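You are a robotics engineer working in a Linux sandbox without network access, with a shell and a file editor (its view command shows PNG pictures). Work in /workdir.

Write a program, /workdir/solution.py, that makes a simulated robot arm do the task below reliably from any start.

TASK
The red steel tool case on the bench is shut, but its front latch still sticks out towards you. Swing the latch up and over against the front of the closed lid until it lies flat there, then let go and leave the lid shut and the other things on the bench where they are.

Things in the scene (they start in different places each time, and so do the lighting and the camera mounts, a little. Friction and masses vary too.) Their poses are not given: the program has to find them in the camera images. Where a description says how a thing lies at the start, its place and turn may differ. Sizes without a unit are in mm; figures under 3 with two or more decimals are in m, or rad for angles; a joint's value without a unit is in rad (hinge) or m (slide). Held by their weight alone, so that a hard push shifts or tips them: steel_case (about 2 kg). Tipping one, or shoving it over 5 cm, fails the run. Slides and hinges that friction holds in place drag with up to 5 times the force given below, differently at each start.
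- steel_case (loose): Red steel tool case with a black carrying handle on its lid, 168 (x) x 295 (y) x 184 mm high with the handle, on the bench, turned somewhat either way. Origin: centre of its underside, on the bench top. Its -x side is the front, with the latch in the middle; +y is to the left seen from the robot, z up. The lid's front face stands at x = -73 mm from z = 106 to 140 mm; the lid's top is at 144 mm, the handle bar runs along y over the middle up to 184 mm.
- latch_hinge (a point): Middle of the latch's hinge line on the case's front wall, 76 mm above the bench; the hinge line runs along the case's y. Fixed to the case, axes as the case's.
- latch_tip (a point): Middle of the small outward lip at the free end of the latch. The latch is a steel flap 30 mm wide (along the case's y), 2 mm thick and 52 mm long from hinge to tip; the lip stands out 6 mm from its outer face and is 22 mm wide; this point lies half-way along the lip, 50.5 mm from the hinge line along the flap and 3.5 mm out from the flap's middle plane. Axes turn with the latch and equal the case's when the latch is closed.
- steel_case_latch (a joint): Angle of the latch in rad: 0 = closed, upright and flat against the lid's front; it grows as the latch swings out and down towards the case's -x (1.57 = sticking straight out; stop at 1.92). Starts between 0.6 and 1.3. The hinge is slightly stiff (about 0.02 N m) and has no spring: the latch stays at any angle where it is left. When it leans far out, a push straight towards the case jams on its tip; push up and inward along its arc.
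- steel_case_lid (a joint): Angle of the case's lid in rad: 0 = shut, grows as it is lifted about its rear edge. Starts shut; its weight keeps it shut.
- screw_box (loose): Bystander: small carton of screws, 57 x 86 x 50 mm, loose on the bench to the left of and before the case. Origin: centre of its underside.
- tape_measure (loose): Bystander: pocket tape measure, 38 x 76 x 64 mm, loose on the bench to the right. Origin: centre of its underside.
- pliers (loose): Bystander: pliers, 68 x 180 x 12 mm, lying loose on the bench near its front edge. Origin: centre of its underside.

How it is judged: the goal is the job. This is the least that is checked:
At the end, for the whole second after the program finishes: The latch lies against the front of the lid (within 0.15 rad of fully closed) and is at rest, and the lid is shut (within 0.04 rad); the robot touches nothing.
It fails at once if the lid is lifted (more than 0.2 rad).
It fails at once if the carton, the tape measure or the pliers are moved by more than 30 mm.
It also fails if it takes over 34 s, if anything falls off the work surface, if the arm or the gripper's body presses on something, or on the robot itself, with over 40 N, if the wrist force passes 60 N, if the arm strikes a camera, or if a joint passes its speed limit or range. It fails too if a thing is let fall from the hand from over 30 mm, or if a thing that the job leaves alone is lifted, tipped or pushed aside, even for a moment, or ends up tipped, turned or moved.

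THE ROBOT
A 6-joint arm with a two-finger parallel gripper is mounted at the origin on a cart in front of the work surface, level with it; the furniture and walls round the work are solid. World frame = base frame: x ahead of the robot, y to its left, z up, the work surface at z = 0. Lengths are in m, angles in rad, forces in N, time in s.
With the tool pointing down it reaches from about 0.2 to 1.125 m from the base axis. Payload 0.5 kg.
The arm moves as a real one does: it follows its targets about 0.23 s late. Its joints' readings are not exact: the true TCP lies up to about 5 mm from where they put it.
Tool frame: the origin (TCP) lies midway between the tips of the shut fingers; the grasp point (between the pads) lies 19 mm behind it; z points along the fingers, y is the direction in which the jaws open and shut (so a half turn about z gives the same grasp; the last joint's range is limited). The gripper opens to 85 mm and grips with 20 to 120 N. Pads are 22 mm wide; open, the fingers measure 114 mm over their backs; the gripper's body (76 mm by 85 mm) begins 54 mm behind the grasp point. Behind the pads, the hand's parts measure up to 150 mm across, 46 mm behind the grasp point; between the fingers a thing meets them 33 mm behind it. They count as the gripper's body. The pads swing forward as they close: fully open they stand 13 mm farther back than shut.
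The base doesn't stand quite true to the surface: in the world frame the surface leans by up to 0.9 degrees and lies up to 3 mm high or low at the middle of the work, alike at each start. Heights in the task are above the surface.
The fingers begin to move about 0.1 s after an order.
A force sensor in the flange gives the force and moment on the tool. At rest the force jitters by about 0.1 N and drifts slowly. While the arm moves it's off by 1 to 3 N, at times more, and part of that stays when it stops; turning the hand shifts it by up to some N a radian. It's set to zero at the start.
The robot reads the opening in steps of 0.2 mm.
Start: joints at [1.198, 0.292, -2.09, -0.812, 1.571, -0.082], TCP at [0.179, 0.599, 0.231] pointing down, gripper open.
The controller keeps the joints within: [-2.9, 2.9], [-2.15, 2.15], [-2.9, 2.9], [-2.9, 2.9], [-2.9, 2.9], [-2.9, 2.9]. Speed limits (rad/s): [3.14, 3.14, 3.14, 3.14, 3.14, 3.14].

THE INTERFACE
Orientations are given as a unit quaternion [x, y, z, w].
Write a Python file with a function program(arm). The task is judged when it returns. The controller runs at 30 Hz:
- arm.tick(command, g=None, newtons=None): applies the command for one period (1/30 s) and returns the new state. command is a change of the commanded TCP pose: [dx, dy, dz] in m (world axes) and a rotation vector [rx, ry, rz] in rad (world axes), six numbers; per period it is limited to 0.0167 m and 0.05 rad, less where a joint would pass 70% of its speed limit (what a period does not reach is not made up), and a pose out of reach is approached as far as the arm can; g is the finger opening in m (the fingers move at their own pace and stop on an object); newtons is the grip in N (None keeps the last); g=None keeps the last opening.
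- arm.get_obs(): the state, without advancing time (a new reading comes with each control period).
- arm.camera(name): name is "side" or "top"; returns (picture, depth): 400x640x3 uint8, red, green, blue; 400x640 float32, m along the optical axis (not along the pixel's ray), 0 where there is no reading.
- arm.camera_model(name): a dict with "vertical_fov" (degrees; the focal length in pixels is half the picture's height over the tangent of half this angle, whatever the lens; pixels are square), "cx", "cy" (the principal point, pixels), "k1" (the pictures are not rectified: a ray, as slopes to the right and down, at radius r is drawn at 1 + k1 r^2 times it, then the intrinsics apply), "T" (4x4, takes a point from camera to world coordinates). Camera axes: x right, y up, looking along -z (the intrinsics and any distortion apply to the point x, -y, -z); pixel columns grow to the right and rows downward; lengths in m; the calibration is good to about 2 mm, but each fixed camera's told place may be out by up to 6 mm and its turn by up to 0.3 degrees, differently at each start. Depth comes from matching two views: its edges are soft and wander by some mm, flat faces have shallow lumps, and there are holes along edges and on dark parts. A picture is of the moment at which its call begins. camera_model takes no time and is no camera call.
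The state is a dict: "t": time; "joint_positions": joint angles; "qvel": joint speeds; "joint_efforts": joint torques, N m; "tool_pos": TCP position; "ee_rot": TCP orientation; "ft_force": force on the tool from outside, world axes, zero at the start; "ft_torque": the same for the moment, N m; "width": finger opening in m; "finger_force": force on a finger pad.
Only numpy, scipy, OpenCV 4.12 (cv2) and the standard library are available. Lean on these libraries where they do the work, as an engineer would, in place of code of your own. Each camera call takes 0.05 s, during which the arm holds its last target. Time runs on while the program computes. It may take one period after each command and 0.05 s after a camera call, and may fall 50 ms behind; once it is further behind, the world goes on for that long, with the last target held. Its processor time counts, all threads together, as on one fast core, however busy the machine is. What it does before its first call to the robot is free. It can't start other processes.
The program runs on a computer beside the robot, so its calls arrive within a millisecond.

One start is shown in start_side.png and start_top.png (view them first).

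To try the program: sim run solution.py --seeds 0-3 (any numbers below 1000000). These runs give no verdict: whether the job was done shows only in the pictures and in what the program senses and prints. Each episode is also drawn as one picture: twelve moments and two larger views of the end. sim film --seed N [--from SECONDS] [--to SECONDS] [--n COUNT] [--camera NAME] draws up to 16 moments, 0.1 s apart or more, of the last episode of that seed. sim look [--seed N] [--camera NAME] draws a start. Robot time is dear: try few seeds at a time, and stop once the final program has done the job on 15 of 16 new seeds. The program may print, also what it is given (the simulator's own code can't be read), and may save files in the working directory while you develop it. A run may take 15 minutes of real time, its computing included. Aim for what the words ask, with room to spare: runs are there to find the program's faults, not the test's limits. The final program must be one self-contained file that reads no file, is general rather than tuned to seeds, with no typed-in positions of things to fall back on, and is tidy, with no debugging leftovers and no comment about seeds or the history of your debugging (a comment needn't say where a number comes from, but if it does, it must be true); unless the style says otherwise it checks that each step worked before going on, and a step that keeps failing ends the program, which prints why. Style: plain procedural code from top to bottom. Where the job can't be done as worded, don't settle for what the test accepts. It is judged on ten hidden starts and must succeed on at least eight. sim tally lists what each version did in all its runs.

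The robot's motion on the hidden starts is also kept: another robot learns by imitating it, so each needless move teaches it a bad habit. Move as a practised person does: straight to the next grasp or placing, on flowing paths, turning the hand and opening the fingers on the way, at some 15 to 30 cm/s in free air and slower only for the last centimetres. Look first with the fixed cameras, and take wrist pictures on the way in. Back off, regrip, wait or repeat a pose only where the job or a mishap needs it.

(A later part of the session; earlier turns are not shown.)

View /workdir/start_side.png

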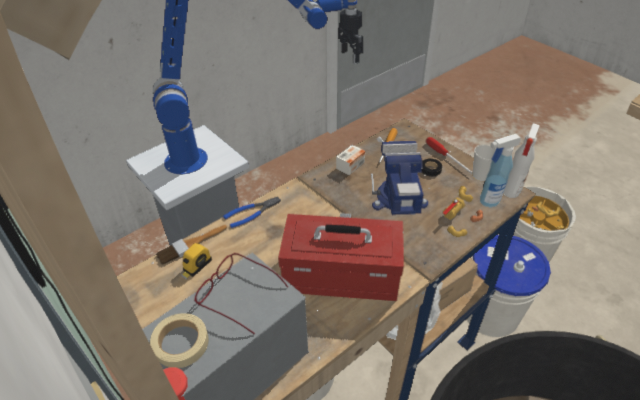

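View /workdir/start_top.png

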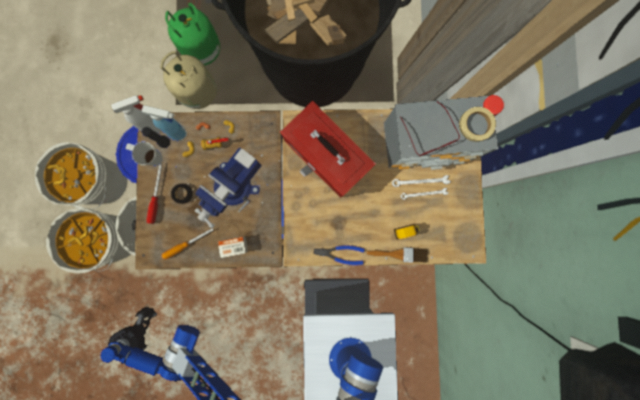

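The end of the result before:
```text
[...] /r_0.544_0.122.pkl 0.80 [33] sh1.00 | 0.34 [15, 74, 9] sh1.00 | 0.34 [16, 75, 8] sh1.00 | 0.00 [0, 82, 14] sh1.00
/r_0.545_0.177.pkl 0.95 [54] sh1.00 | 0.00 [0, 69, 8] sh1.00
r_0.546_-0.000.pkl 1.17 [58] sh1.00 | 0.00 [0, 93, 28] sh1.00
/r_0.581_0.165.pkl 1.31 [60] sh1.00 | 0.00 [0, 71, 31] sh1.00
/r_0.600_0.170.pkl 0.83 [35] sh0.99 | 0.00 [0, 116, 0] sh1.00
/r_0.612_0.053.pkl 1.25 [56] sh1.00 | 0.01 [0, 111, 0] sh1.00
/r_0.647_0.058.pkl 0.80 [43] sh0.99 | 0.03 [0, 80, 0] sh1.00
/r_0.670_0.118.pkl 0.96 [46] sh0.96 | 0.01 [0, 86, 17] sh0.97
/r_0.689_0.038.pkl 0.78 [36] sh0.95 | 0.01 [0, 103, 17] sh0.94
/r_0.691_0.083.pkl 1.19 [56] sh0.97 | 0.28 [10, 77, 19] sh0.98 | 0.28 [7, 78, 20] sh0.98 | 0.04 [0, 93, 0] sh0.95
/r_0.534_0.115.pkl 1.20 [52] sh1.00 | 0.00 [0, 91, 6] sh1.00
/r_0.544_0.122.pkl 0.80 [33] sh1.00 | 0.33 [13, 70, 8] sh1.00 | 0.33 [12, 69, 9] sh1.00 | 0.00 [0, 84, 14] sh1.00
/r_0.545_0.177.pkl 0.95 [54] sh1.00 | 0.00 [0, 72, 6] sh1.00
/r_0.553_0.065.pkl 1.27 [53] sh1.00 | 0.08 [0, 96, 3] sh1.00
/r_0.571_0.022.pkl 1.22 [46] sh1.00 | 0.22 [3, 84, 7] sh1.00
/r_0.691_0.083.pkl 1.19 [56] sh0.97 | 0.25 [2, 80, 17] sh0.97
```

```bash
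cd /workdir; mkdir -p data/old2; mv data/r_* data/old2; cat solution.py dev.py > t.py; sim run t.py --seeds 6,12,16,10 | grep -v drawn;  python3 an.py $(ls -tr data/r_*)
```

View /workdir/a.png

```bash
cd /workdir; cat solution.py; awk 'length>110' solution.py
```

```text
seed 6: ran (8.15 s)
  peaks (forces smoothed over 0.04 s; joint_speed as a share of its limit): {'wrist_N': 4.95, 'joint_speed': 0.56}
  printed:
    Lid felt; latch seen at 0.04 rad; case shifted 1.9 mm.
    The latch is closed.
    data/r_0.691_0.083.pkl [(array([0.69104228, 0.08283036, 0.16376558]), np.float64(1.1855074213664696)), (array([0.69269002, 0.08368396, 0.15935477]), np.float64(0.03972478785758726))]
seed 12: ran (8.75 s)
  peaks (forces smoothed over 0.04 s; joint_speed as a share of its limit): {'wrist_N': 7.18, 'joint_speed': 0.67}
  printed:
    Lid felt; latch seen at 0.00 rad; case shifted 1.5 mm.
    The latch is closed.
    data/r_0.571_0.022.pkl [(array([ 0.5707434 ,  0.02198525, -0.36353045]), np.float64(1.2173138291844192)), (array([ 0.57225443,  0.02165343, -0.36645437]), np.float64(0.0))]
seed 16: ran (8.58 s)
  peaks (forces smoothed over 0.04 s; joint_speed as a share of its limit): {'wrist_N': 9.34, 'joint_speed': 0.68}
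  printed:
    Lid felt; latch seen at 0.00 rad; case shifted 0.9 mm.
    The latch is closed.
    data/r_0.553_0.065.pkl [(array([0.55292344, 0.06452184, 0.27388491]), np.float64(1.2736973056266885)), (array([0.55382113, 0.06475423, 0.27282755]), np.float64(0.0))]
seed 10: ran (8.1 s, 0.05 s of it while the program computed)
  peaks (forces smoothed over 0.04 s; joint_speed as a share of its limit): {'wrist_N': 4.24, 'joint_speed': 0.57}
  printed:
    Lid felt; latch seen at 0.00 rad; case shifted 1.9 mm.
    The latch is closed.
    data/r_0.620_0.095.pkl [(array([0.61973967, 0.09530184, 0.28010324]), np.float64(0.8604831471852308)), (array([0.62152746, 0.09591346, 0.27828487]), np.float64(0.0))]
4 run
data/r_0.691_0.083.pkl yaw 0.16 ang 1.19 moved [1.8 0.5] -0.3deg pts 0.04 trig at -7.3 max -5.9 ticks 25 q -2.54 -2.51 T 6.7
data/r_0.620_0.095.pkl yaw 0.28 ang 0.86 moved [2.  0.1] -0.1deg pts 0.00 trig at -3.0 max -1.2 ticks 36 q -2.67 -2.44 T 6.7
data/r_0.571_0.022.pkl yaw -0.36 ang 1.22 moved [1.7 0.3] -0.2deg pts 0.00 trig at 0.5 max 1.9 ticks 49 q -2.74 -2.75 T 7.3
data/r_0.553_0.065.pkl yaw 0.27 ang 1.27 moved [1.  0.1] -0.1deg pts 0.00 trig at -4.0 max -3.1 ticks 35 q -2.82 -2.79 T 7.1
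```

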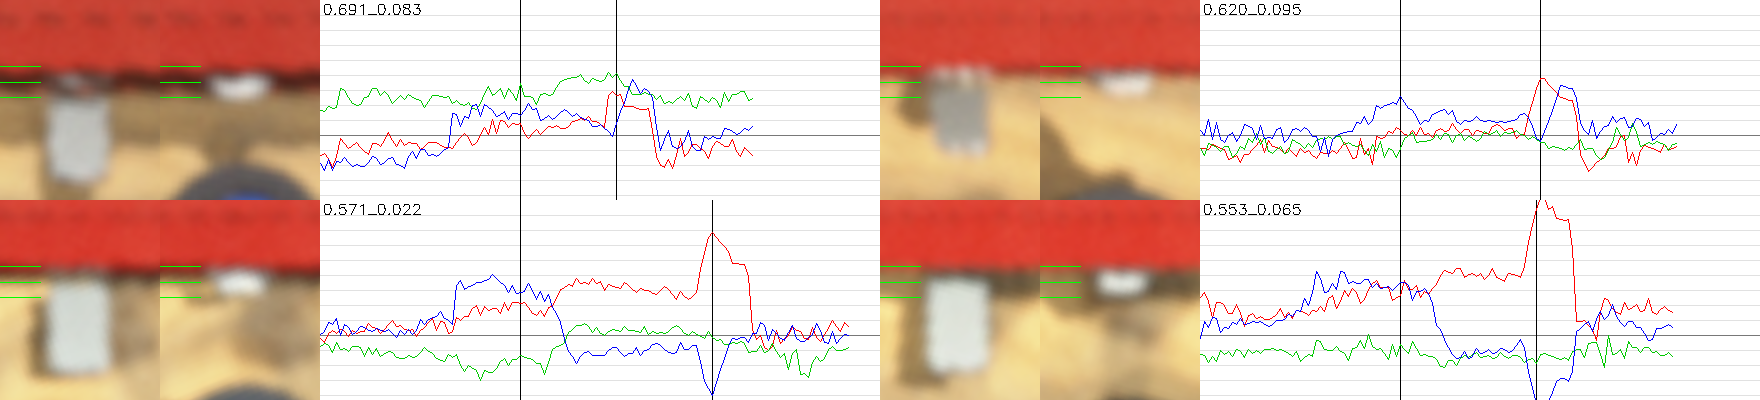

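```text
"""Close the front latch of the red tool case with the side of the shut fingertips.

Both fixed cameras locate the case and the top one gives the latch's angle. The tilted
hand scoops under the latch's lip, rolls upright as it follows the lip's arc, stops when
the latch meets the lid, and draws back. The top camera then confirms the result.
"Case frame" below: x into the front wall, y along the hinge, z up.
"""
import cv2
import numpy as np
from scipy.interpolate import BPoly
from scipy.optimize import least_squares
from scipy.spatial.transform import Rotation

DT = 1 / 30

# The case: (half depth, half length, height) of the lid's rims and of the bottom.
CASE_RIMS = [(0.073, 0.146, 0.140), (0.073, 0.146, 0.106), (0.070, 0.143, 0.0)]
LID_TOP = 0.142
HINGE = np.array([-0.077, 0.0, 0.076])
LIP_RADIUS = 0.051           # hinge to the lip's outer edge
LIP_LEAD = 0.14              # that edge leans out this much farther than the flap
CLOSED_EDGE = -0.0875        # case x at which the closed lip's blurred edge shows from above
CLOSED_ANGLE = 0.09

# The hand: jaws along the hinge, fingers tilted from straight down towards the case.
MAX_TILT, END_TILT = np.radians([38, 12])
HALF_PAD = 0.011
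LIP_SEAT = (0.025, 0.018)    # how far behind the fingertips the lip rides, first and last
ENTRY_GAP = 0.015            # between finger and lip as the stroke begins
TOUCH_RANGE = 0.012          # the lid is felt for this far either side of where it was seen
WITHDRAWAL = np.array([-0.08, 0.0, 0.05])

# The arm's link lengths, fitted to its joint and TCP readings.
SHOULDER_HEIGHT, SIDE_OFFSET = 0.2419, 0.0511
UPPER_ARM, FOREARM, WRIST_LINK, TOOL_LENGTH = 0.5574, 0.4589, 0.1466, 0.2115
JOINT_LIMIT = 2.88           # a little inside the range of joints 3 and 4

FREE_SPEED, STROKE_SPEED, TURN_SPEED, TOUCH_SPEED = 0.28, 0.07, 0.035, 0.012
ACCELERATION = 0.5
LAG_TICKS = 7
COLLISION_FORCE = 15.0
FORCE_STEP = 1.3             # the rise in force that means the latch has met the lid
ATTEMPTS = 3


class Failure(Exception):
    """A step did not work; the message says why."""


# ---------------------------------------------------------------- seeing

def focal_length(model):
    return 200 / np.tan(np.radians(model["vertical_fov"]) / 2)


def project(model, points):
    """World points to pixels."""
    local = (points - model["T"][:3, 3]) @ model["T"][:3, :3]
    slopes = local[:, :2] * [1, -1] / -local[:, 2:]
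    slopes *= 1 + model["k1"] * (slopes ** 2).sum(1, keepdims=True)
    return slopes * focal_length(model) + [model["cx"], model["cy"]]


def look(arm, name):
    """One view: the camera's model, its picture, each pixel's redness and its world point."""
    picture, depth = arm.camera(name)
    model = arm.camera_model(name)
    picture = picture.astype(np.float32)
    red, green, blue = cv2.split(cv2.GaussianBlur(picture, (0, 0), 0.5))
    redness = (red - np.maximum(green, blue)) / (red + 1)
    rows, columns = np.indices(depth.shape, dtype=np.float32)
    x = (columns - model["cx"]) / focal_length(model)
    y = (rows - model["cy"]) / focal_length(model)
    stretch = 1.0
    for _ in range(3):
        stretch = 1 + model["k1"] * (x * x + y * y) / stretch ** 2
    depth = np.where(depth > 0, depth, np.nan)
    local = np.dstack([x / stretch * depth, -y / stretch * depth, -depth])
    return model, picture, redness, cv2.transform(local, model["T"][:3])


def lid_mask(view):
    """The largest red patch at the height of the lid."""
    _, _, redness, cloud = view
    mask = (redness > 0.45) & (np.abs(cloud[..., 2] - LID_TOP) < 0.03)
    count, labels, stats, _ = cv2.connectedComponentsWithStats(mask.astype(np.uint8))
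    if count < 2 or stats[1:, cv2.CC_STAT_AREA].max() < 1000:
        raise Failure("the case's lid is not in view")
    return labels == 1 + stats[1:, cv2.CC_STAT_AREA].argmax()


def to_world(case, points):
    """Case-frame points to the world; case is (x, y, yaw)."""
    return Rotation.from_euler("z", case[2]).apply(points) + [case[0], case[1], 0.0]


def to_case(case, points):
    return Rotation.from_euler("z", -case[2]).apply(points - [case[0], case[1], 0.0])


def fit_outline(view, lid, guess):
    """Fit the case's silhouette to the red outline; returns its pose and the share that fits."""
    model, _, redness, _ = view
    zoom, border = 3, 90
    rows, columns = np.nonzero(lid)
    top, left = max(rows.min() - border, 0), max(columns.min() - border, 0)
    crop = redness[top:rows.max() + border, left:columns.max() + border]
    mask = cv2.resize(crop, None, fx=zoom, fy=zoom) > 0.7 * np.median(redness[lid])
    mask = cv2.morphologyEx(mask.astype(np.uint8), cv2.MORPH_OPEN, np.ones((7, 7), np.uint8))
    contours, _ = cv2.findContours(mask, cv2.RETR_EXTERNAL, cv2.CHAIN_APPROX_NONE)
    middle = (zoom * (columns.mean() - left), zoom * (rows.mean() - top))
    contour = max(contours, key=lambda c: cv2.pointPolygonTest(c, middle, True))
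    outline = (contour[::4, 0] + 0.5) / zoom - 0.5 + [left, top]
    corners = np.array([(i * x, j * y, z) for x, y, z in CASE_RIMS for i in (-1, 1) for j in (-1, 1)])

    def misfit(p):
        pixels = project(model, to_world(p, corners))
        hull = pixels[cv2.convexHull(pixels.astype(np.float32), returnPoints=False)[:, 0]]
        normals = (np.roll(hull, -1, axis=0) - hull)[:, ::-1] * [1, -1]
        normals /= np.linalg.norm(normals, axis=1, keepdims=True)
        return (outline @ normals.T - (hull * normals).sum(1)).max(1) - p[3]  # p[3]: edge blur

    fit = least_squares(misfit, [*guess, 0.0], loss="cauchy", f_scale=0.5,
                        x_scale=[0.003, 0.003, 0.02, 1.0], ftol=1e-4, max_nfev=30)
    return fit.x[:3], np.mean(np.abs(fit.fun) < 1.5)


def latch_angle(view, lid, case):
    """The latch's angle from above: by depth if it leans well out, else by the lip's pale edge."""
    model, picture, _, cloud = view
    eye = model["T"][:3, 3]
    scale = (eye[2] - LID_TOP) / (eye[2] - np.median(cloud[lid, 2]))    # cancels the depth's bias
    points = cloud[np.abs(cloud[..., 2] - LID_TOP) < 0.1]
    x, y, z = (to_case(case, eye + (points - eye) * scale) - HINGE).T
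    on_latch = (np.abs(y) < 0.009) & (x < -0.013) & (z > -0.008) & (np.hypot(x, z) < 0.06)
    if on_latch.sum() >= 18:
        return np.median(np.arctan2(-x, z)[on_latch])

    outward = np.arange(-0.074, -0.122, -0.0005)
    strip = np.array([(x, y, HINGE[2] + LIP_RADIUS) for x in outward for y in np.linspace(-0.007, 0.007, 8)])
    pixels = project(model, to_world(case, strip)).reshape(len(outward), -1, 2).astype(np.float32)
    colours = cv2.remap(picture, pixels, None, cv2.INTER_CUBIC).mean(1)
    paleness = 1.5 * colours.min(1) - 0.5 * colours.max(1)
    drop = paleness[:-10] - paleness[10:]
    if drop.max() < 20:
        raise Failure("the latch cannot be made out")
    gap = max(CLOSED_EDGE - outward[5 + drop.argmax()], 0.0)
    return np.arcsin(np.sin(LIP_LEAD) + gap / LIP_RADIUS) - LIP_LEAD


def survey(arm):
    """Returns the case's pose and the latch's angle."""
    top = look(arm, "top")
    lid = lid_mask(top)
    footprint = top[3][lid, :2]
    short_axis = np.linalg.eigh(np.cov(footprint.T))[1][:, 0]
    guess = [*footprint.mean(0), np.arctan(short_axis[1] / short_axis[0])]
    from_top, share = fit_outline(top, lid, guess)
    if share < 0.6:
        raise Failure("the red outline does not match the case")

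    # The cameras' mounting errors are independent, so their mean is the better position.
    case = from_top.copy()
    side = look(arm, "side")
    try:
        from_side, share = fit_outline(side, lid_mask(side), from_top)
    except Failure:    # the lid is hidden from the side, so the top view must do
        from_side, share = from_top, 0.0
    if share > 0.5 and np.linalg.norm(from_side[:2] - from_top[:2]) < 0.025:
        case[:2] = (from_top[:2] + from_side[:2]) / 2
    return case, latch_angle(top, lid, from_top)


# ---------------------------------------------------------------- planning
# A pose is a row of six in the case frame: the TCP, and the hand's turn from UPRIGHT
# as a rotation vector.

UPRIGHT = Rotation.from_euler("x", np.pi)


def hand_rotation(case, turns):
    return Rotation.from_euler("z", case[2]) * Rotation.from_rotvec(turns) * UPRIGHT


def current_pose(arm, case):
    state = arm.get_obs()
    turn = Rotation.from_euler("z", -case[2]) * Rotation.from_quat(state["ee_rot"]) * UPRIGHT.inv()
    return np.r_[to_case(case, state["tool_pos"]), turn.as_rotvec()]


def within_reach(case, poses):
    """Whether the elbow and the wrist's pitch joint, which bind near the base, stay in range."""
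    fingers = hand_rotation(case, poses[:, 3:]).apply([0, 0, 1])
    x, y, z = (to_world(case, poses[:, :3]) - TOOL_LENGTH * fingers).T
    radius = np.sqrt(np.maximum(x * x + y * y - SIDE_OFFSET ** 2, 0))
    heading = np.arctan2(y, x) - np.arctan2(SIDE_OFFSET, radius)
    pitch = np.arctan2(-fingers[:, 2], fingers[:, 0] * np.cos(heading) + fingers[:, 1] * np.sin(heading))
    out = radius - WRIST_LINK * np.sin(pitch)
    up = z - SHOULDER_HEIGHT - WRIST_LINK * np.cos(pitch)
    elbow = np.arccos(np.clip((out ** 2 + up ** 2 - UPPER_ARM ** 2 - FOREARM ** 2)
                              / (2 * UPPER_ARM * FOREARM), -1, 1))
    shoulder = np.arctan2(out, up) - np.arctan2(FOREARM * np.sin(elbow), UPPER_ARM + FOREARM * np.cos(elbow))
    return elbow.max() < JOINT_LIMIT and np.abs(pitch - shoulder - elbow).max() < JOINT_LIMIT


def leaning(angle):
    """Unit vectors that lean out from the case by the given angles from straight up."""
    return np.stack([-np.sin(angle), np.zeros_like(angle), np.cos(angle)], axis=-1)


def stroke(angle, entry_tilt):
    """Poses that meet the lip along its tangent and carry it round until TOUCH_RANGE is left."""
    first = angle + LIP_LEAD
    last = np.arcsin(np.sin(LIP_LEAD) + TOUCH_RANGE / LIP_RADIUS)
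    lean = np.linspace(first, last, 150)
    tilt = np.linspace(entry_tilt, END_TILT, 150)
    seat = np.linspace(*LIP_SEAT, 150)[:, None]
    tcp = HINGE + LIP_RADIUS * leaning(lean) - seat * leaning(tilt) + HALF_PAD * leaning(tilt + np.pi / 2)
    arc = np.column_stack([tcp, np.outer(tilt, [0, -1, 0])])
    run_up = np.r_[ENTRY_GAP / np.cos(first - entry_tilt) * leaning(first + np.pi / 2), 0, 0, 0]
    return np.vstack([np.linspace(arc[0] + run_up, arc[0], 50, endpoint=False), arc])


def bezier(*controls):
    return BPoly(np.array(controls)[:, None, :], [0, 1])(np.linspace(0, 1, 400))


def path_length(poses):
    return np.r_[0.0, np.cumsum(np.linalg.norm(np.diff(poses[:, :3], axis=0), axis=1))]


def approach(start, entry):
    """Poses that keep high over the bench, turning the hand on the way, then scoop under the lip.

    Most of the tilt comes in the scoop itself, which keeps the wrist away from the base.
    """
    span = np.linalg.norm(entry[:2] - start[:2])
    over = np.r_[entry[:2] + [-0.035, 0], np.clip(0.6 * span, start[2], 0.30)]
    tcp = bezier(start[:3], (start[:3] + over) / 2, over, entry[:3] + [-0.055, 0, 0], entry[:3])
    distance = path_length(tcp)
    progress = distance / distance[-1]
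    start_turn = 1 - progress ** 2 * (3 - 2 * progress)
    entry_turn = progress * np.exp((distance - distance[-1]) / 0.18)
    return np.column_stack([tcp, np.outer(start_turn, start[3:]) + np.outer(entry_turn, entry[3:])])


def timed(poses, limits, end_speed=0.0):
    """Resample poses to one per period, keeping to the speed limits and ACCELERATION."""
    distance = path_length(poses)
    squared = np.broadcast_to(limits, distance.shape) ** 2
    squared[0], squared[-1] = 0.0, end_speed ** 2
    gain = 2 * ACCELERATION * distance
    squared = np.minimum.accumulate(squared - gain) + gain
    squared = np.minimum.accumulate((squared + gain)[::-1])[::-1] - gain
    speed = np.sqrt(np.maximum(squared, 0.0))
    times = np.r_[0.0, np.cumsum(2 * np.diff(distance) / (speed[1:] + speed[:-1]))]
    ticks = np.linspace(0, times[-1], int(np.ceil(times[-1] / DT)) + 1)
    return np.column_stack([np.interp(ticks, times, column) for column in poses.T])


def plan_swing(case, start, angle):
    """Approach and stroke as one timed path, tilted as far as the latch needs and the arm allows."""
    angle = np.clip(angle, 0.35, 1.3)
    wanted = np.clip(angle + LIP_LEAD - 0.45, END_TILT, MAX_TILT)
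    for tilt in np.arange(wanted, END_TILT - 0.01, -0.02):
        swing = stroke(angle, tilt)
        way_in = approach(start, swing[0])
        if within_reach(case, np.vstack([way_in, swing])[::10]):
            to_go = path_length(way_in[::-1])[::-1]
            hump = np.sin(np.linspace(0, np.pi, len(swing)))
            limits = np.r_[np.minimum(FREE_SPEED, TURN_SPEED + 3.0 * to_go[:-1]),
                           TURN_SPEED + (STROKE_SPEED - TURN_SPEED) * hump]
            return timed(np.vstack([way_in[:-1], swing]), limits, TOUCH_SPEED)
    raise Failure("the latch is too near the arm's base to be reached")


# ---------------------------------------------------------------- moving

def step(arm, case, last, pose):
    """Move the target from one pose to the next with the fingers shut; returns the new state."""
    shift = to_world(case, pose[:3]) - to_world(case, last[:3])
    turn = hand_rotation(case, pose[3:]) * hand_rotation(case, last[3:]).inv()
    return arm.tick(np.r_[shift, turn.as_rotvec()], g=0.0, newtons=40)


def follow(arm, case, poses):
    """Run a timed path, watching that the hand keeps up and strikes nothing."""
    for i in range(1, len(poses)):
        state = step(arm, case, poses[i - 1], poses[i])
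        due = to_world(case, poses[max(i - LAG_TICKS, 0), :3])
        if np.linalg.norm(state["ft_force"]) > COLLISION_FORCE:
            raise Failure("the hand ran into something")
        if np.linalg.norm(state["tool_pos"] - due) > 0.04:
            raise Failure("the hand does not follow its path")


def press_home(arm, case, pose, feel_from):
    """Creep inward until the latch meets the lid; returns the last target and whether it was felt.

    The case slides at little more than the hinge's drag, and the sensor's zero wanders
    by as much, so the lid is told by a sudden rise in force, not by its level.
    The force is taken along the lip's arc, where the pad's friction hardly shows.
    Rises count only once the target's x has passed feel_from.
    """
    closing = Rotation.from_euler("z", case[2]).apply([np.cos(0.3), 0.0, np.sin(0.3)])
    pushes = []
    for i in range(round(2 * TOUCH_RANGE / TOUCH_SPEED / DT)):
        last, pose = pose, pose + [TOUCH_SPEED * DT, 0, 0, 0, 0, 0]
        pushes.append(-step(arm, case, last, pose)["ft_force"] @ closing)
        feeling = i >= LAG_TICKS and pose[0] > feel_from
        if feeling and min(pushes[-3:]) - np.median(pushes[-13:-3]) > FORCE_STEP:
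            return pose, True
    return pose, False


def withdraw(arm, case, pose):
    """Draw straight back off the latch and then up, clear of the top camera's view of it."""
    back = pose + [0.6 * WITHDRAWAL[0], 0, 0, 0, 0, 0]
    poses = timed(bezier(pose, back, np.r_[pose[:3] + WITHDRAWAL, 0, 0, 0]), FREE_SPEED)
    follow(arm, case, np.vstack([poses, np.tile(poses[-1], (LAG_TICKS, 1))]))


def program(arm):
    feel_from = -np.inf
    try:
        case, angle = survey(arm)
        for _ in range(ATTEMPTS):
            poses = plan_swing(case, current_pose(arm, case), angle)
            follow(arm, case, poses)
            pose, felt = press_home(arm, case, poses[-1], feel_from)
            withdraw(arm, case, pose)

            before = case
            case, angle = survey(arm)
            shift = 1000 * np.linalg.norm(case[:2] - before[:2])
            print(f"Lid {'felt' if felt else 'not felt'}; latch seen at {angle:.2f} rad; "
                  f"case shifted {shift:.1f} mm.")
            if angle < CLOSED_ANGLE:
                print("The latch is closed.")
                return
            feel_from = pose[0] + 0.007    # meeting the latch where it was left is not the lid
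        raise Failure(f"the latch is not closed after {ATTEMPTS} attempts")
    except Failure as reason:
        print("Stopped:", reason)
```

```bash
cd /workdir; python3 - <<'E'
s=open('solution.py').read()
def rep(a,b):
    global s
    assert a in s,a
    s=s.replace(a,b)
rep("WITHDRAWAL = np","CLOSING = np.array([np.cos(0.3), 0.0, np.sin(0.3)])    # the lip's heading over that range\nWITHDRAWAL = np")
rep(".apply([np.cos(0.3), 0.0, np.sin(0.3)])",".apply(CLOSING)")
rep("pose + [TOUCH_SPEED * DT, 0, 0, 0, 0, 0]","pose + np.r_[TOUCH_SPEED * DT * CLOSING, 0, 0, 0]")
rep("CLOSED_ANGLE = 0.09\n","CLOSED_ANGLE = 0.09          # a latch seen within this angle counts as closed\n")
rep("LAG_TICKS = 7\n","LAG_TICKS = 7                # the arm follows its target this many periods late\n")
rep("Creep inward until the latch meets the lid; returns","Creep on until the latch meets the lid; returns")
open('solution.py','w').write(s)
E
mkdir -p data/old3; mv data/r_* data/old3; cat solution.py dev.py > t.py; sim run t.py --seeds 6,12,16,13 | grep -v drawn;  python3 an.py $(ls -tr data/r_*)
```

View /workdir/a.png

```text
seed 6: ran (8.15 s)
  peaks (forces smoothed over 0.04 s; joint_speed as a share of its limit): {'wrist_N': 5.88, 'joint_speed': 0.56}
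  printed:
    Lid felt; latch seen at 0.03 rad; case shifted 1.9 mm.
    The latch is closed.
    data/r_0.691_0.083.pkl [(array([0.69104228, 0.08283036, 0.16376558]), np.float64(1.1855074213664696)), (array([0.69287715, 0.0834359 , 0.1609368 ]), np.float64(0.029769207864423775))]
seed 12: ran (8.78 s)
  peaks (forces smoothed over 0.04 s; joint_speed as a share of its limit): {'wrist_N': 7.19, 'joint_speed': 0.67}
  printed:
    Lid felt; latch seen at 0.00 rad; case shifted 1.8 mm.
    The latch is closed.
    data/r_0.571_0.022.pkl [(array([ 0.5707434 ,  0.02198525, -0.36353045]), np.float64(1.2173138291844192)), (array([ 0.57237785,  0.02134684, -0.36563196]), np.float64(0.0))]
seed 16: ran (8.62 s)
  peaks (forces smoothed over 0.04 s; joint_speed as a share of its limit): {'wrist_N': 7.11, 'joint_speed': 0.68}
  printed:
    Lid felt; latch seen at 0.00 rad; case shifted 1.0 mm.
    The latch is closed.
    data/r_0.553_0.065.pkl [(array([0.55292344, 0.06452184, 0.27388491]), np.float64(1.2736973056266885)), (array([0.55386456, 0.06485786, 0.27296524]), np.float64(0.0))]
seed 13: ran (8.55 s)
  peaks (forces smoothed over 0.04 s; joint_speed as a share of its limit): {'wrist_N': 6.38, 'joint_speed': 0.31}
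  printed:
    Lid felt; latch seen at 0.00 rad; case shifted 0.9 mm.
    The latch is closed.
    data/r_0.581_0.165.pkl [(array([ 0.58099764,  0.16549462, -0.7254519 ]), np.float64(1.310456960982727)), (array([ 0.58157286,  0.16483397, -0.72408401]), np.float64(0.0))]
4 run
data/r_0.691_0.083.pkl yaw 0.16 ang 1.19 moved [1.9 0.3] -0.2deg pts 0.03 trig at -7.8 max -6.4 ticks 25 q -2.54 -2.51 T 6.7
data/r_0.571_0.022.pkl yaw -0.36 ang 1.22 moved [ 1.9 -0.1] -0.1deg pts 0.00 trig at -0.3 max 1.4 ticks 50 q -2.74 -2.75 T 7.3
data/r_0.553_0.065.pkl yaw 0.27 ang 1.27 moved [1.2 0. ] -0.1deg pts 0.00 trig at -4.5 max -3.5 ticks 36 q -2.82 -2.79 T 7.2
data/r_0.581_0.165.pkl yaw -0.73 ang 1.31 moved [ 0.9 -0.1] 0.1deg pts 0.00 trig at 2.6 max 3.5 ticks 54 q -2.43 -1.80 T 7.1
```

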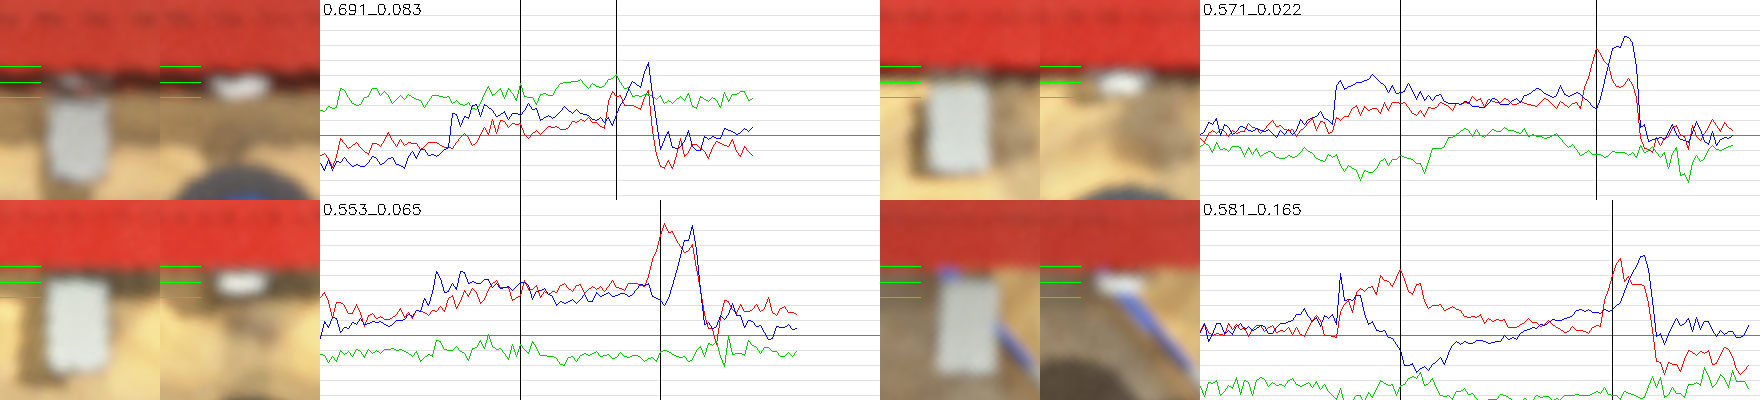

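```bash
cd /workdir; sim run solution.py --seeds 100-107 | tee f1.txt | grep -v drawn; sim run solution.py --seeds 108-115 | tee f2.txt | grep -v drawn; grep -h drawn f1.txt f2.txt
```

```text
seed 100: ran (8.73 s)
  peaks (forces smoothed over 0.04 s; joint_speed as a share of its limit): {'wrist_N': 6.94, 'joint_speed': 0.56}
  printed:
    Lid felt; latch seen at 0.03 rad; case shifted 1.1 mm.
    The latch is closed.
seed 101: ran (8.2 s)
  peaks (forces smoothed over 0.04 s; joint_speed as a share of its limit): {'wrist_N': 6.4, 'joint_speed': 0.65}
  printed:
    Lid felt; latch seen at 0.00 rad; case shifted 2.0 mm.
    The latch is closed.
seed 102: ran (8.2 s)
  peaks (forces smoothed over 0.04 s; joint_speed as a share of its limit): {'wrist_N': 5.66, 'joint_speed': 0.68}
  printed:
    Lid felt; latch seen at 0.00 rad; case shifted 2.1 mm.
    The latch is closed.
seed 103: ran (9.0 s)
  peaks (forces smoothed over 0.04 s; joint_speed as a share of its limit): {'wrist_N': 5.46, 'joint_speed': 0.66}
  printed:
    Lid felt; latch seen at 0.00 rad; case shifted 2.1 mm.
    The latch is closed.
seed 104: ran (8.73 s)
  peaks (forces smoothed over 0.04 s; joint_speed as a share of its limit): {'wrist_N': 5.93, 'joint_speed': 0.68}
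  printed:
    Lid felt; latch seen at 0.00 rad; case shifted 1.5 mm.
    The latch is closed.
seed 105: ran (8.03 s)
  peaks (forces smoothed over 0.04 s; joint_speed as a share of its limit): {'wrist_N': 6.85, 'joint_speed': 0.68}
  printed:
    Lid felt; latch seen at 0.00 rad; case shifted 1.7 mm.
    The latch is closed.
seed 106: ran (7.6 s)
  peaks (forces smoothed over 0.04 s; joint_speed as a share of its limit): {'wrist_N': 6.54, 'joint_speed': 0.57}
  printed:
    Lid felt; latch seen at 0.00 rad; case shifted 0.8 mm.
    The latch is closed.
seed 107: ran (7.83 s)
  peaks (forces smoothed over 0.04 s; joint_speed as a share of its limit): {'wrist_N': 6.52, 'joint_speed': 0.5}
  printed:
    Lid felt; latch seen at 0.00 rad; case shifted 1.7 mm.
    The latch is closed.
8 run
seed 108: ran (7.95 s, 0.05 s of it while the program computed)
  peaks (forces smoothed over 0.04 s; joint_speed as a share of its limit): {'wrist_N': 7.07, 'joint_speed': 0.6}
  printed:
    Lid felt; latch seen at 0.00 rad; case shifted 2.0 mm.
    The latch is closed.
seed 109: ran (7.67 s, 0.13 s of it while the program computed)
  peaks (forces smoothed over 0.04 s; joint_speed as a share of its limit): {'wrist_N': 6.41, 'joint_speed': 0.67}
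  printed:
    Lid felt; latch seen at 0.00 rad; case shifted 1.0 mm.
    The latch is closed.
seed 110: ran (8.22 s, 0.05 s of it while the program computed)
  peaks (forces smoothed over 0.04 s; joint_speed as a share of its limit): {'wrist_N': 7.19, 'joint_speed': 0.62}
  printed:
    Lid felt; latch seen at 0.00 rad; case shifted 1.9 mm.
    The latch is closed.
seed 111: ran (8.07 s)
  peaks (forces smoothed over 0.04 s; joint_speed as a share of its limit): {'wrist_N': 6.66, 'joint_speed': 0.53}
  printed:
    Lid felt; latch seen at 0.01 rad; case shifted 1.8 mm.
    The latch is closed.
seed 112: ran (7.83 s)
  peaks (forces smoothed over 0.04 s; joint_speed as a share of its limit): {'wrist_N': 6.14, 'joint_speed': 0.68}
  printed:
    Lid felt; latch seen at 0.00 rad; case shifted 2.0 mm.
    The latch is closed.
seed 113: ran (8.43 s, 0.07 s of it while the program computed)
  peaks (forces smoothed over 0.04 s; joint_speed as a share of its limit): {'wrist_N': 6.87, 'joint_speed': 0.67}
  printed:
    Lid felt; latch seen at 0.00 rad; case shifted 1.5 mm.
    The latch is closed.
seed 114: ran (9.18 s, 0.12 s of it while the program computed)
  peaks (forces smoothed over 0.04 s; joint_speed as a share of its limit): {'wrist_N': 6.38, 'joint_speed': 0.68}
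  printed:
    Lid felt; latch seen at 0.00 rad; case shifted 0.4 mm.
    The latch is closed.
seed 115: ran (8.08 s, 0.08 s of it while the program computed)
  peaks (forces smoothed over 0.04 s; joint_speed as a share of its limit): {'wrist_N': 6.25, 'joint_speed': 0.68}
  printed:
    Lid felt; latch seen at 0.00 rad; case shifted 1.5 mm.
    The latch is closed.
8 run
seed 100 drawn, picture: /workdir/pics/film_44_100.png
seed 101 drawn, picture: /workdir/pics/film_44_101.png
seed 102 drawn, picture: /workdir/pics/film_44_102.png
seed 103 drawn, picture: /workdir/pics/film_44_103.png
seed 104 drawn, picture: /workdir/pics/film_44_104.png
seed 105 drawn, picture: /workdir/pics/film_44_105.png
seed 106 drawn, picture: /workdir/pics/film_44_106.png
seed 107 drawn, picture: /workdir/pics/film_44_107.png
seed 108 drawn, picture: /workdir/pics/film_52_108.png
seed 109 drawn, picture: /workdir/pics/film_52_109.png
seed 110 drawn, picture: /workdir/pics/film_52_110.png
seed 111 drawn, picture: /workdir/pics/film_52_111.png
seed 112 drawn, picture: /workdir/pics/film_52_112.png
seed 113 drawn, picture: /workdir/pics/film_52_113.png
seed 114 drawn, picture: /workdir/pics/film_52_114.png
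seed 115 drawn, picture: /workdir/pics/film_52_115.png
```

```bash
cd /workdir; python3 - <<'E'
import cv2,numpy as np,glob
T=[];D=[]
for s in range(100,116):
    im=cv2.imread(glob.glob(f'pics/film_*_{s}.png')[0])
    T.append(cv2.resize(im[675+120:675+320,180:430],(450,360),interpolation=cv2.INTER_CUBIC))
    a=im[0:225,0:300];b=im[450:675,900:1200]
    D.append(cv2.resize(np.clip(cv2.absdiff(a,b).astype(int)*3+a//4,0,255).astype('u1')[20:180,50:250],(450,360)))
cv2.imwrite('a.png',np.vstack([np.hstack(T[i:i+4]) for i in(0,4,8,12)]))
cv2.imwrite('b.png',np.vstack([np.hstack(D[i:i+4]) for i in(0,4,8,12)]))
E
sim film --seed 103 --from 0.5 --to 7.7 --n 16 --camera top; sim tally
```

View /workdir/a.png

View /workdir/b.png

```text
picture: /workdir/pics/part_0_103.png
version 1, cap.py: 8 runs, on seeds 0-7; peak wrist force 0 N, highest fall 0 mm, largest shift of a thing to be left alone 0 mm
version 2, t.py: 2 runs, on seeds 0,7; peak wrist force 6 N, highest fall 0 mm, largest shift of a thing to be left alone 0 mm
version 3, t.py: 4 runs, on seeds 0,3,7,13; peak wrist force 8 N, highest fall 0 mm, largest shift of a thing to be left alone 0 mm
version 4, t.py: 6 runs, on seeds 1-2,8-9,15,17; peak wrist force 9 N, highest fall 0 mm, largest shift of a thing to be left alone 0 mm
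version 5, t2.py: 2 runs, on seeds 5-6; peak wrist force 6 N, highest fall 0 mm, largest shift of a thing to be left alone 0 mm
version 6, t.py: 4 runs, on seeds 1,7,12,16; peak wrist force 6 N, highest fall 0 mm, largest shift of a thing to be left alone 0 mm
version 7, t2.py: 2 runs, on seeds 5-6; peak wrist force 6 N, highest fall 0 mm, largest shift of a thing to be left alone 0 mm
version 8, t.py: 4 runs, on seeds 6,10,12,16; peak wrist force 9 N, highest fall 0 mm, largest shift of a thing to be left alone 0 mm
version 9, t.py: 4 runs, on seeds 6,12-13,16; peak wrist force 7 N, highest fall 0 mm, largest shift of a thing to be left alone 0 mm
version 10, solution.py as it stands: 16 runs, on seeds 100-115; peak wrist force 7 N, highest fall 0 mm, largest shift of a thing to be left alone 0 mm
```

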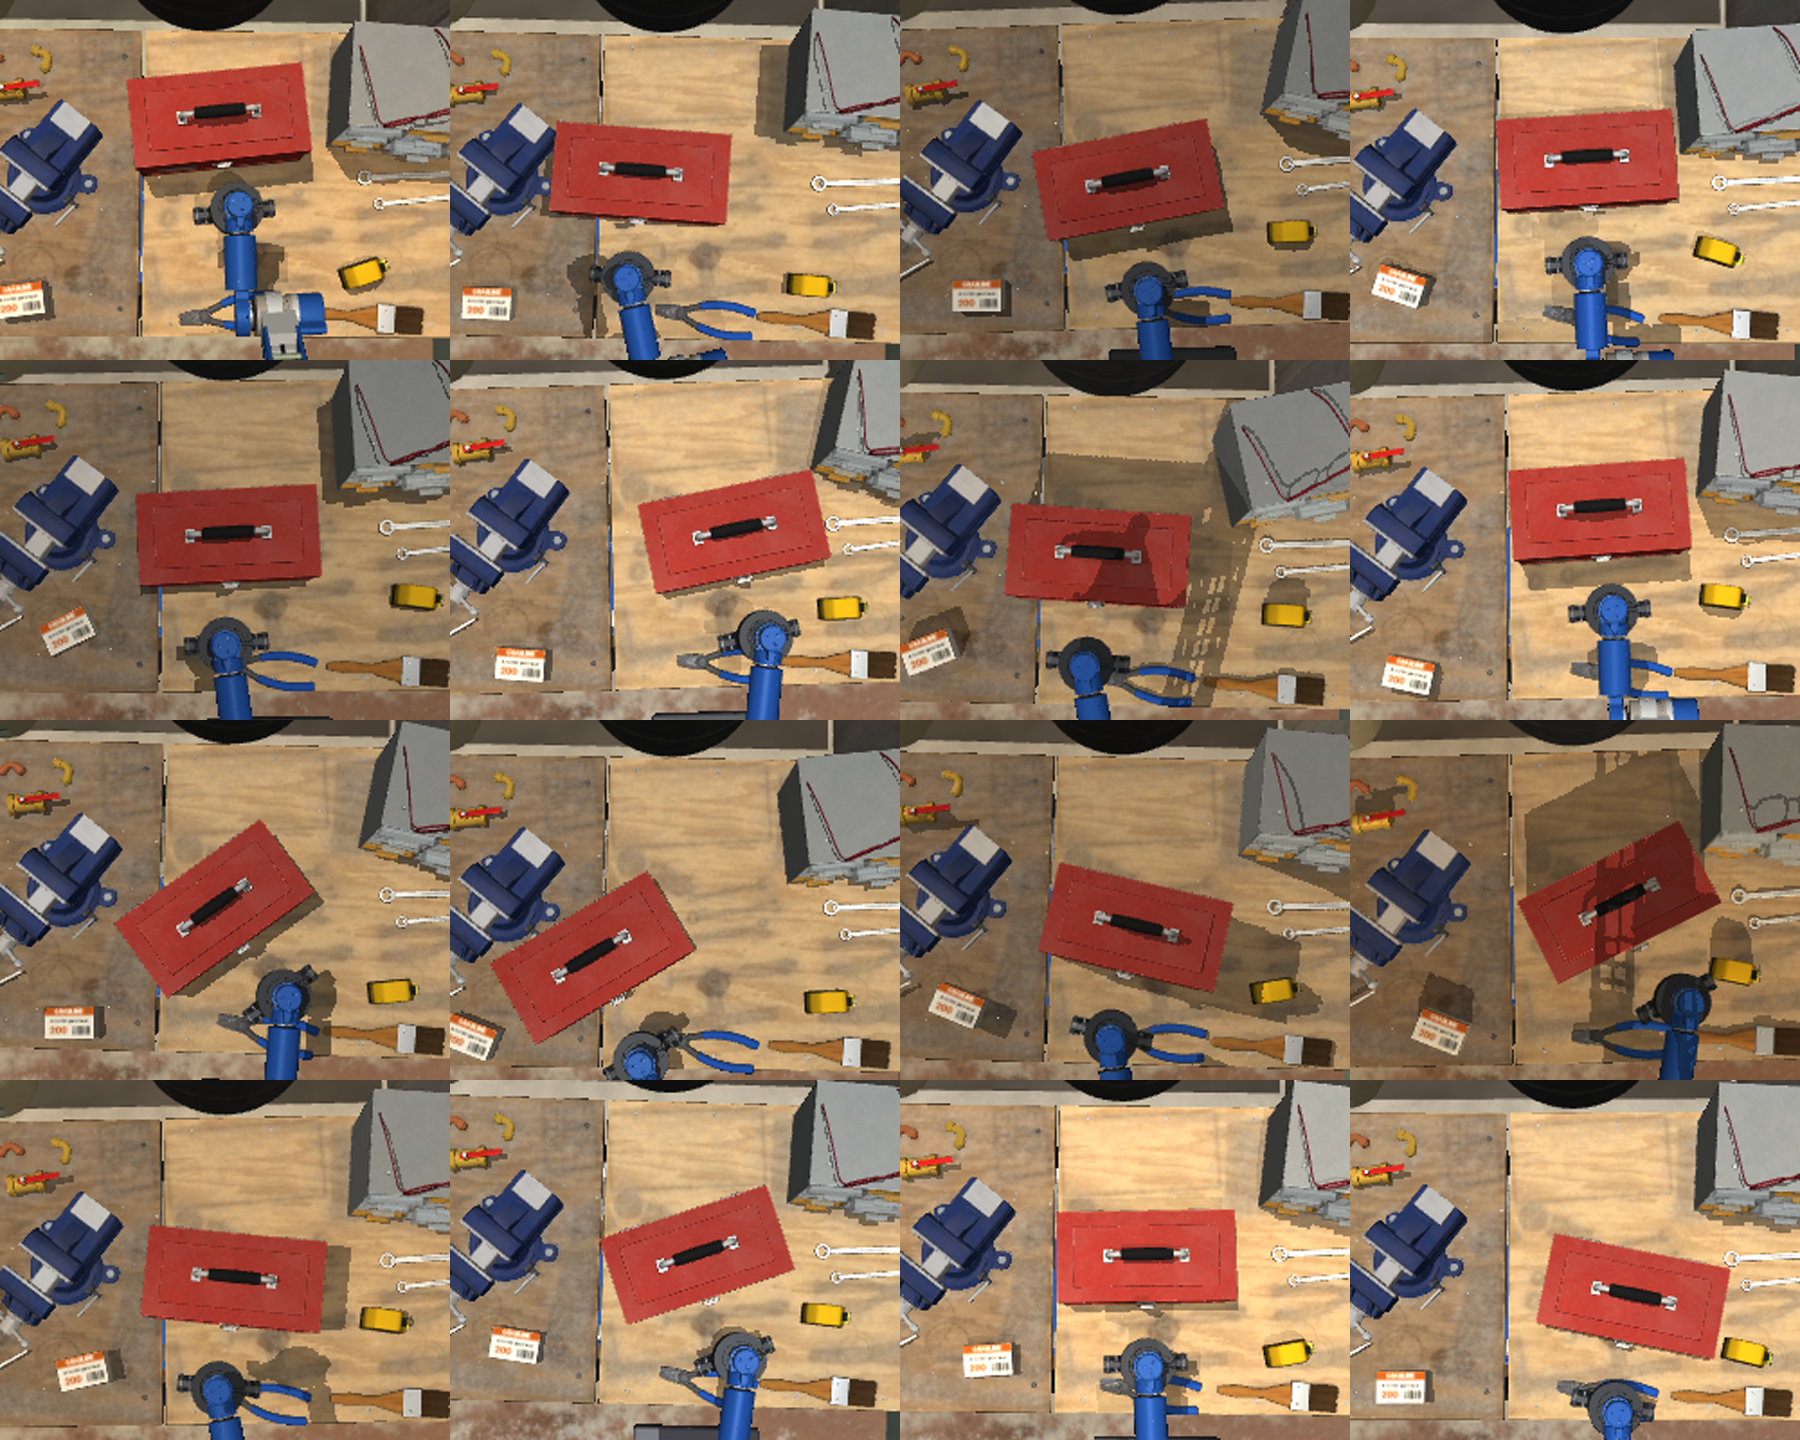

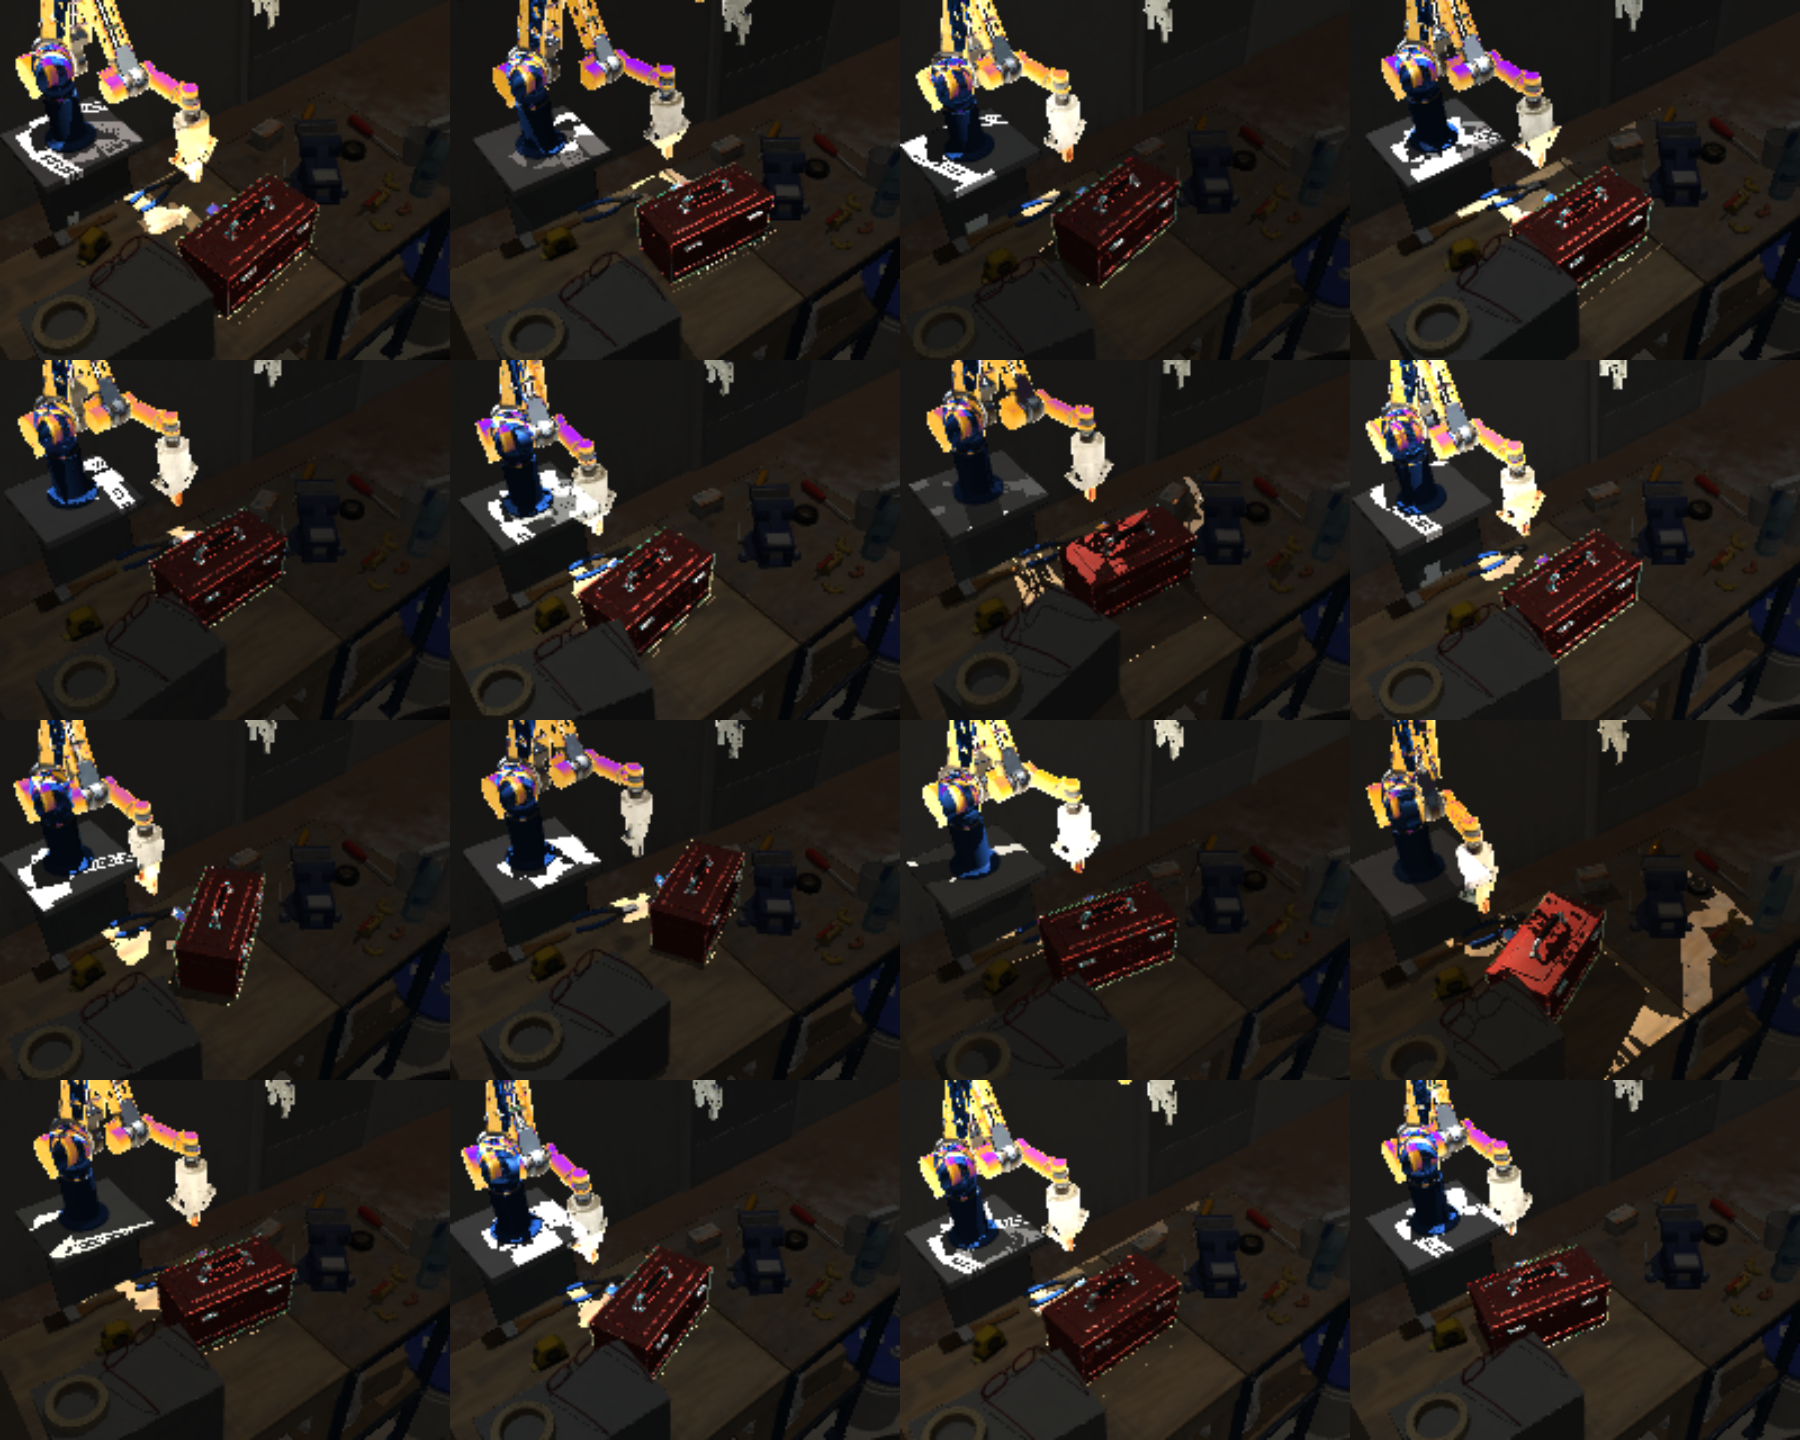

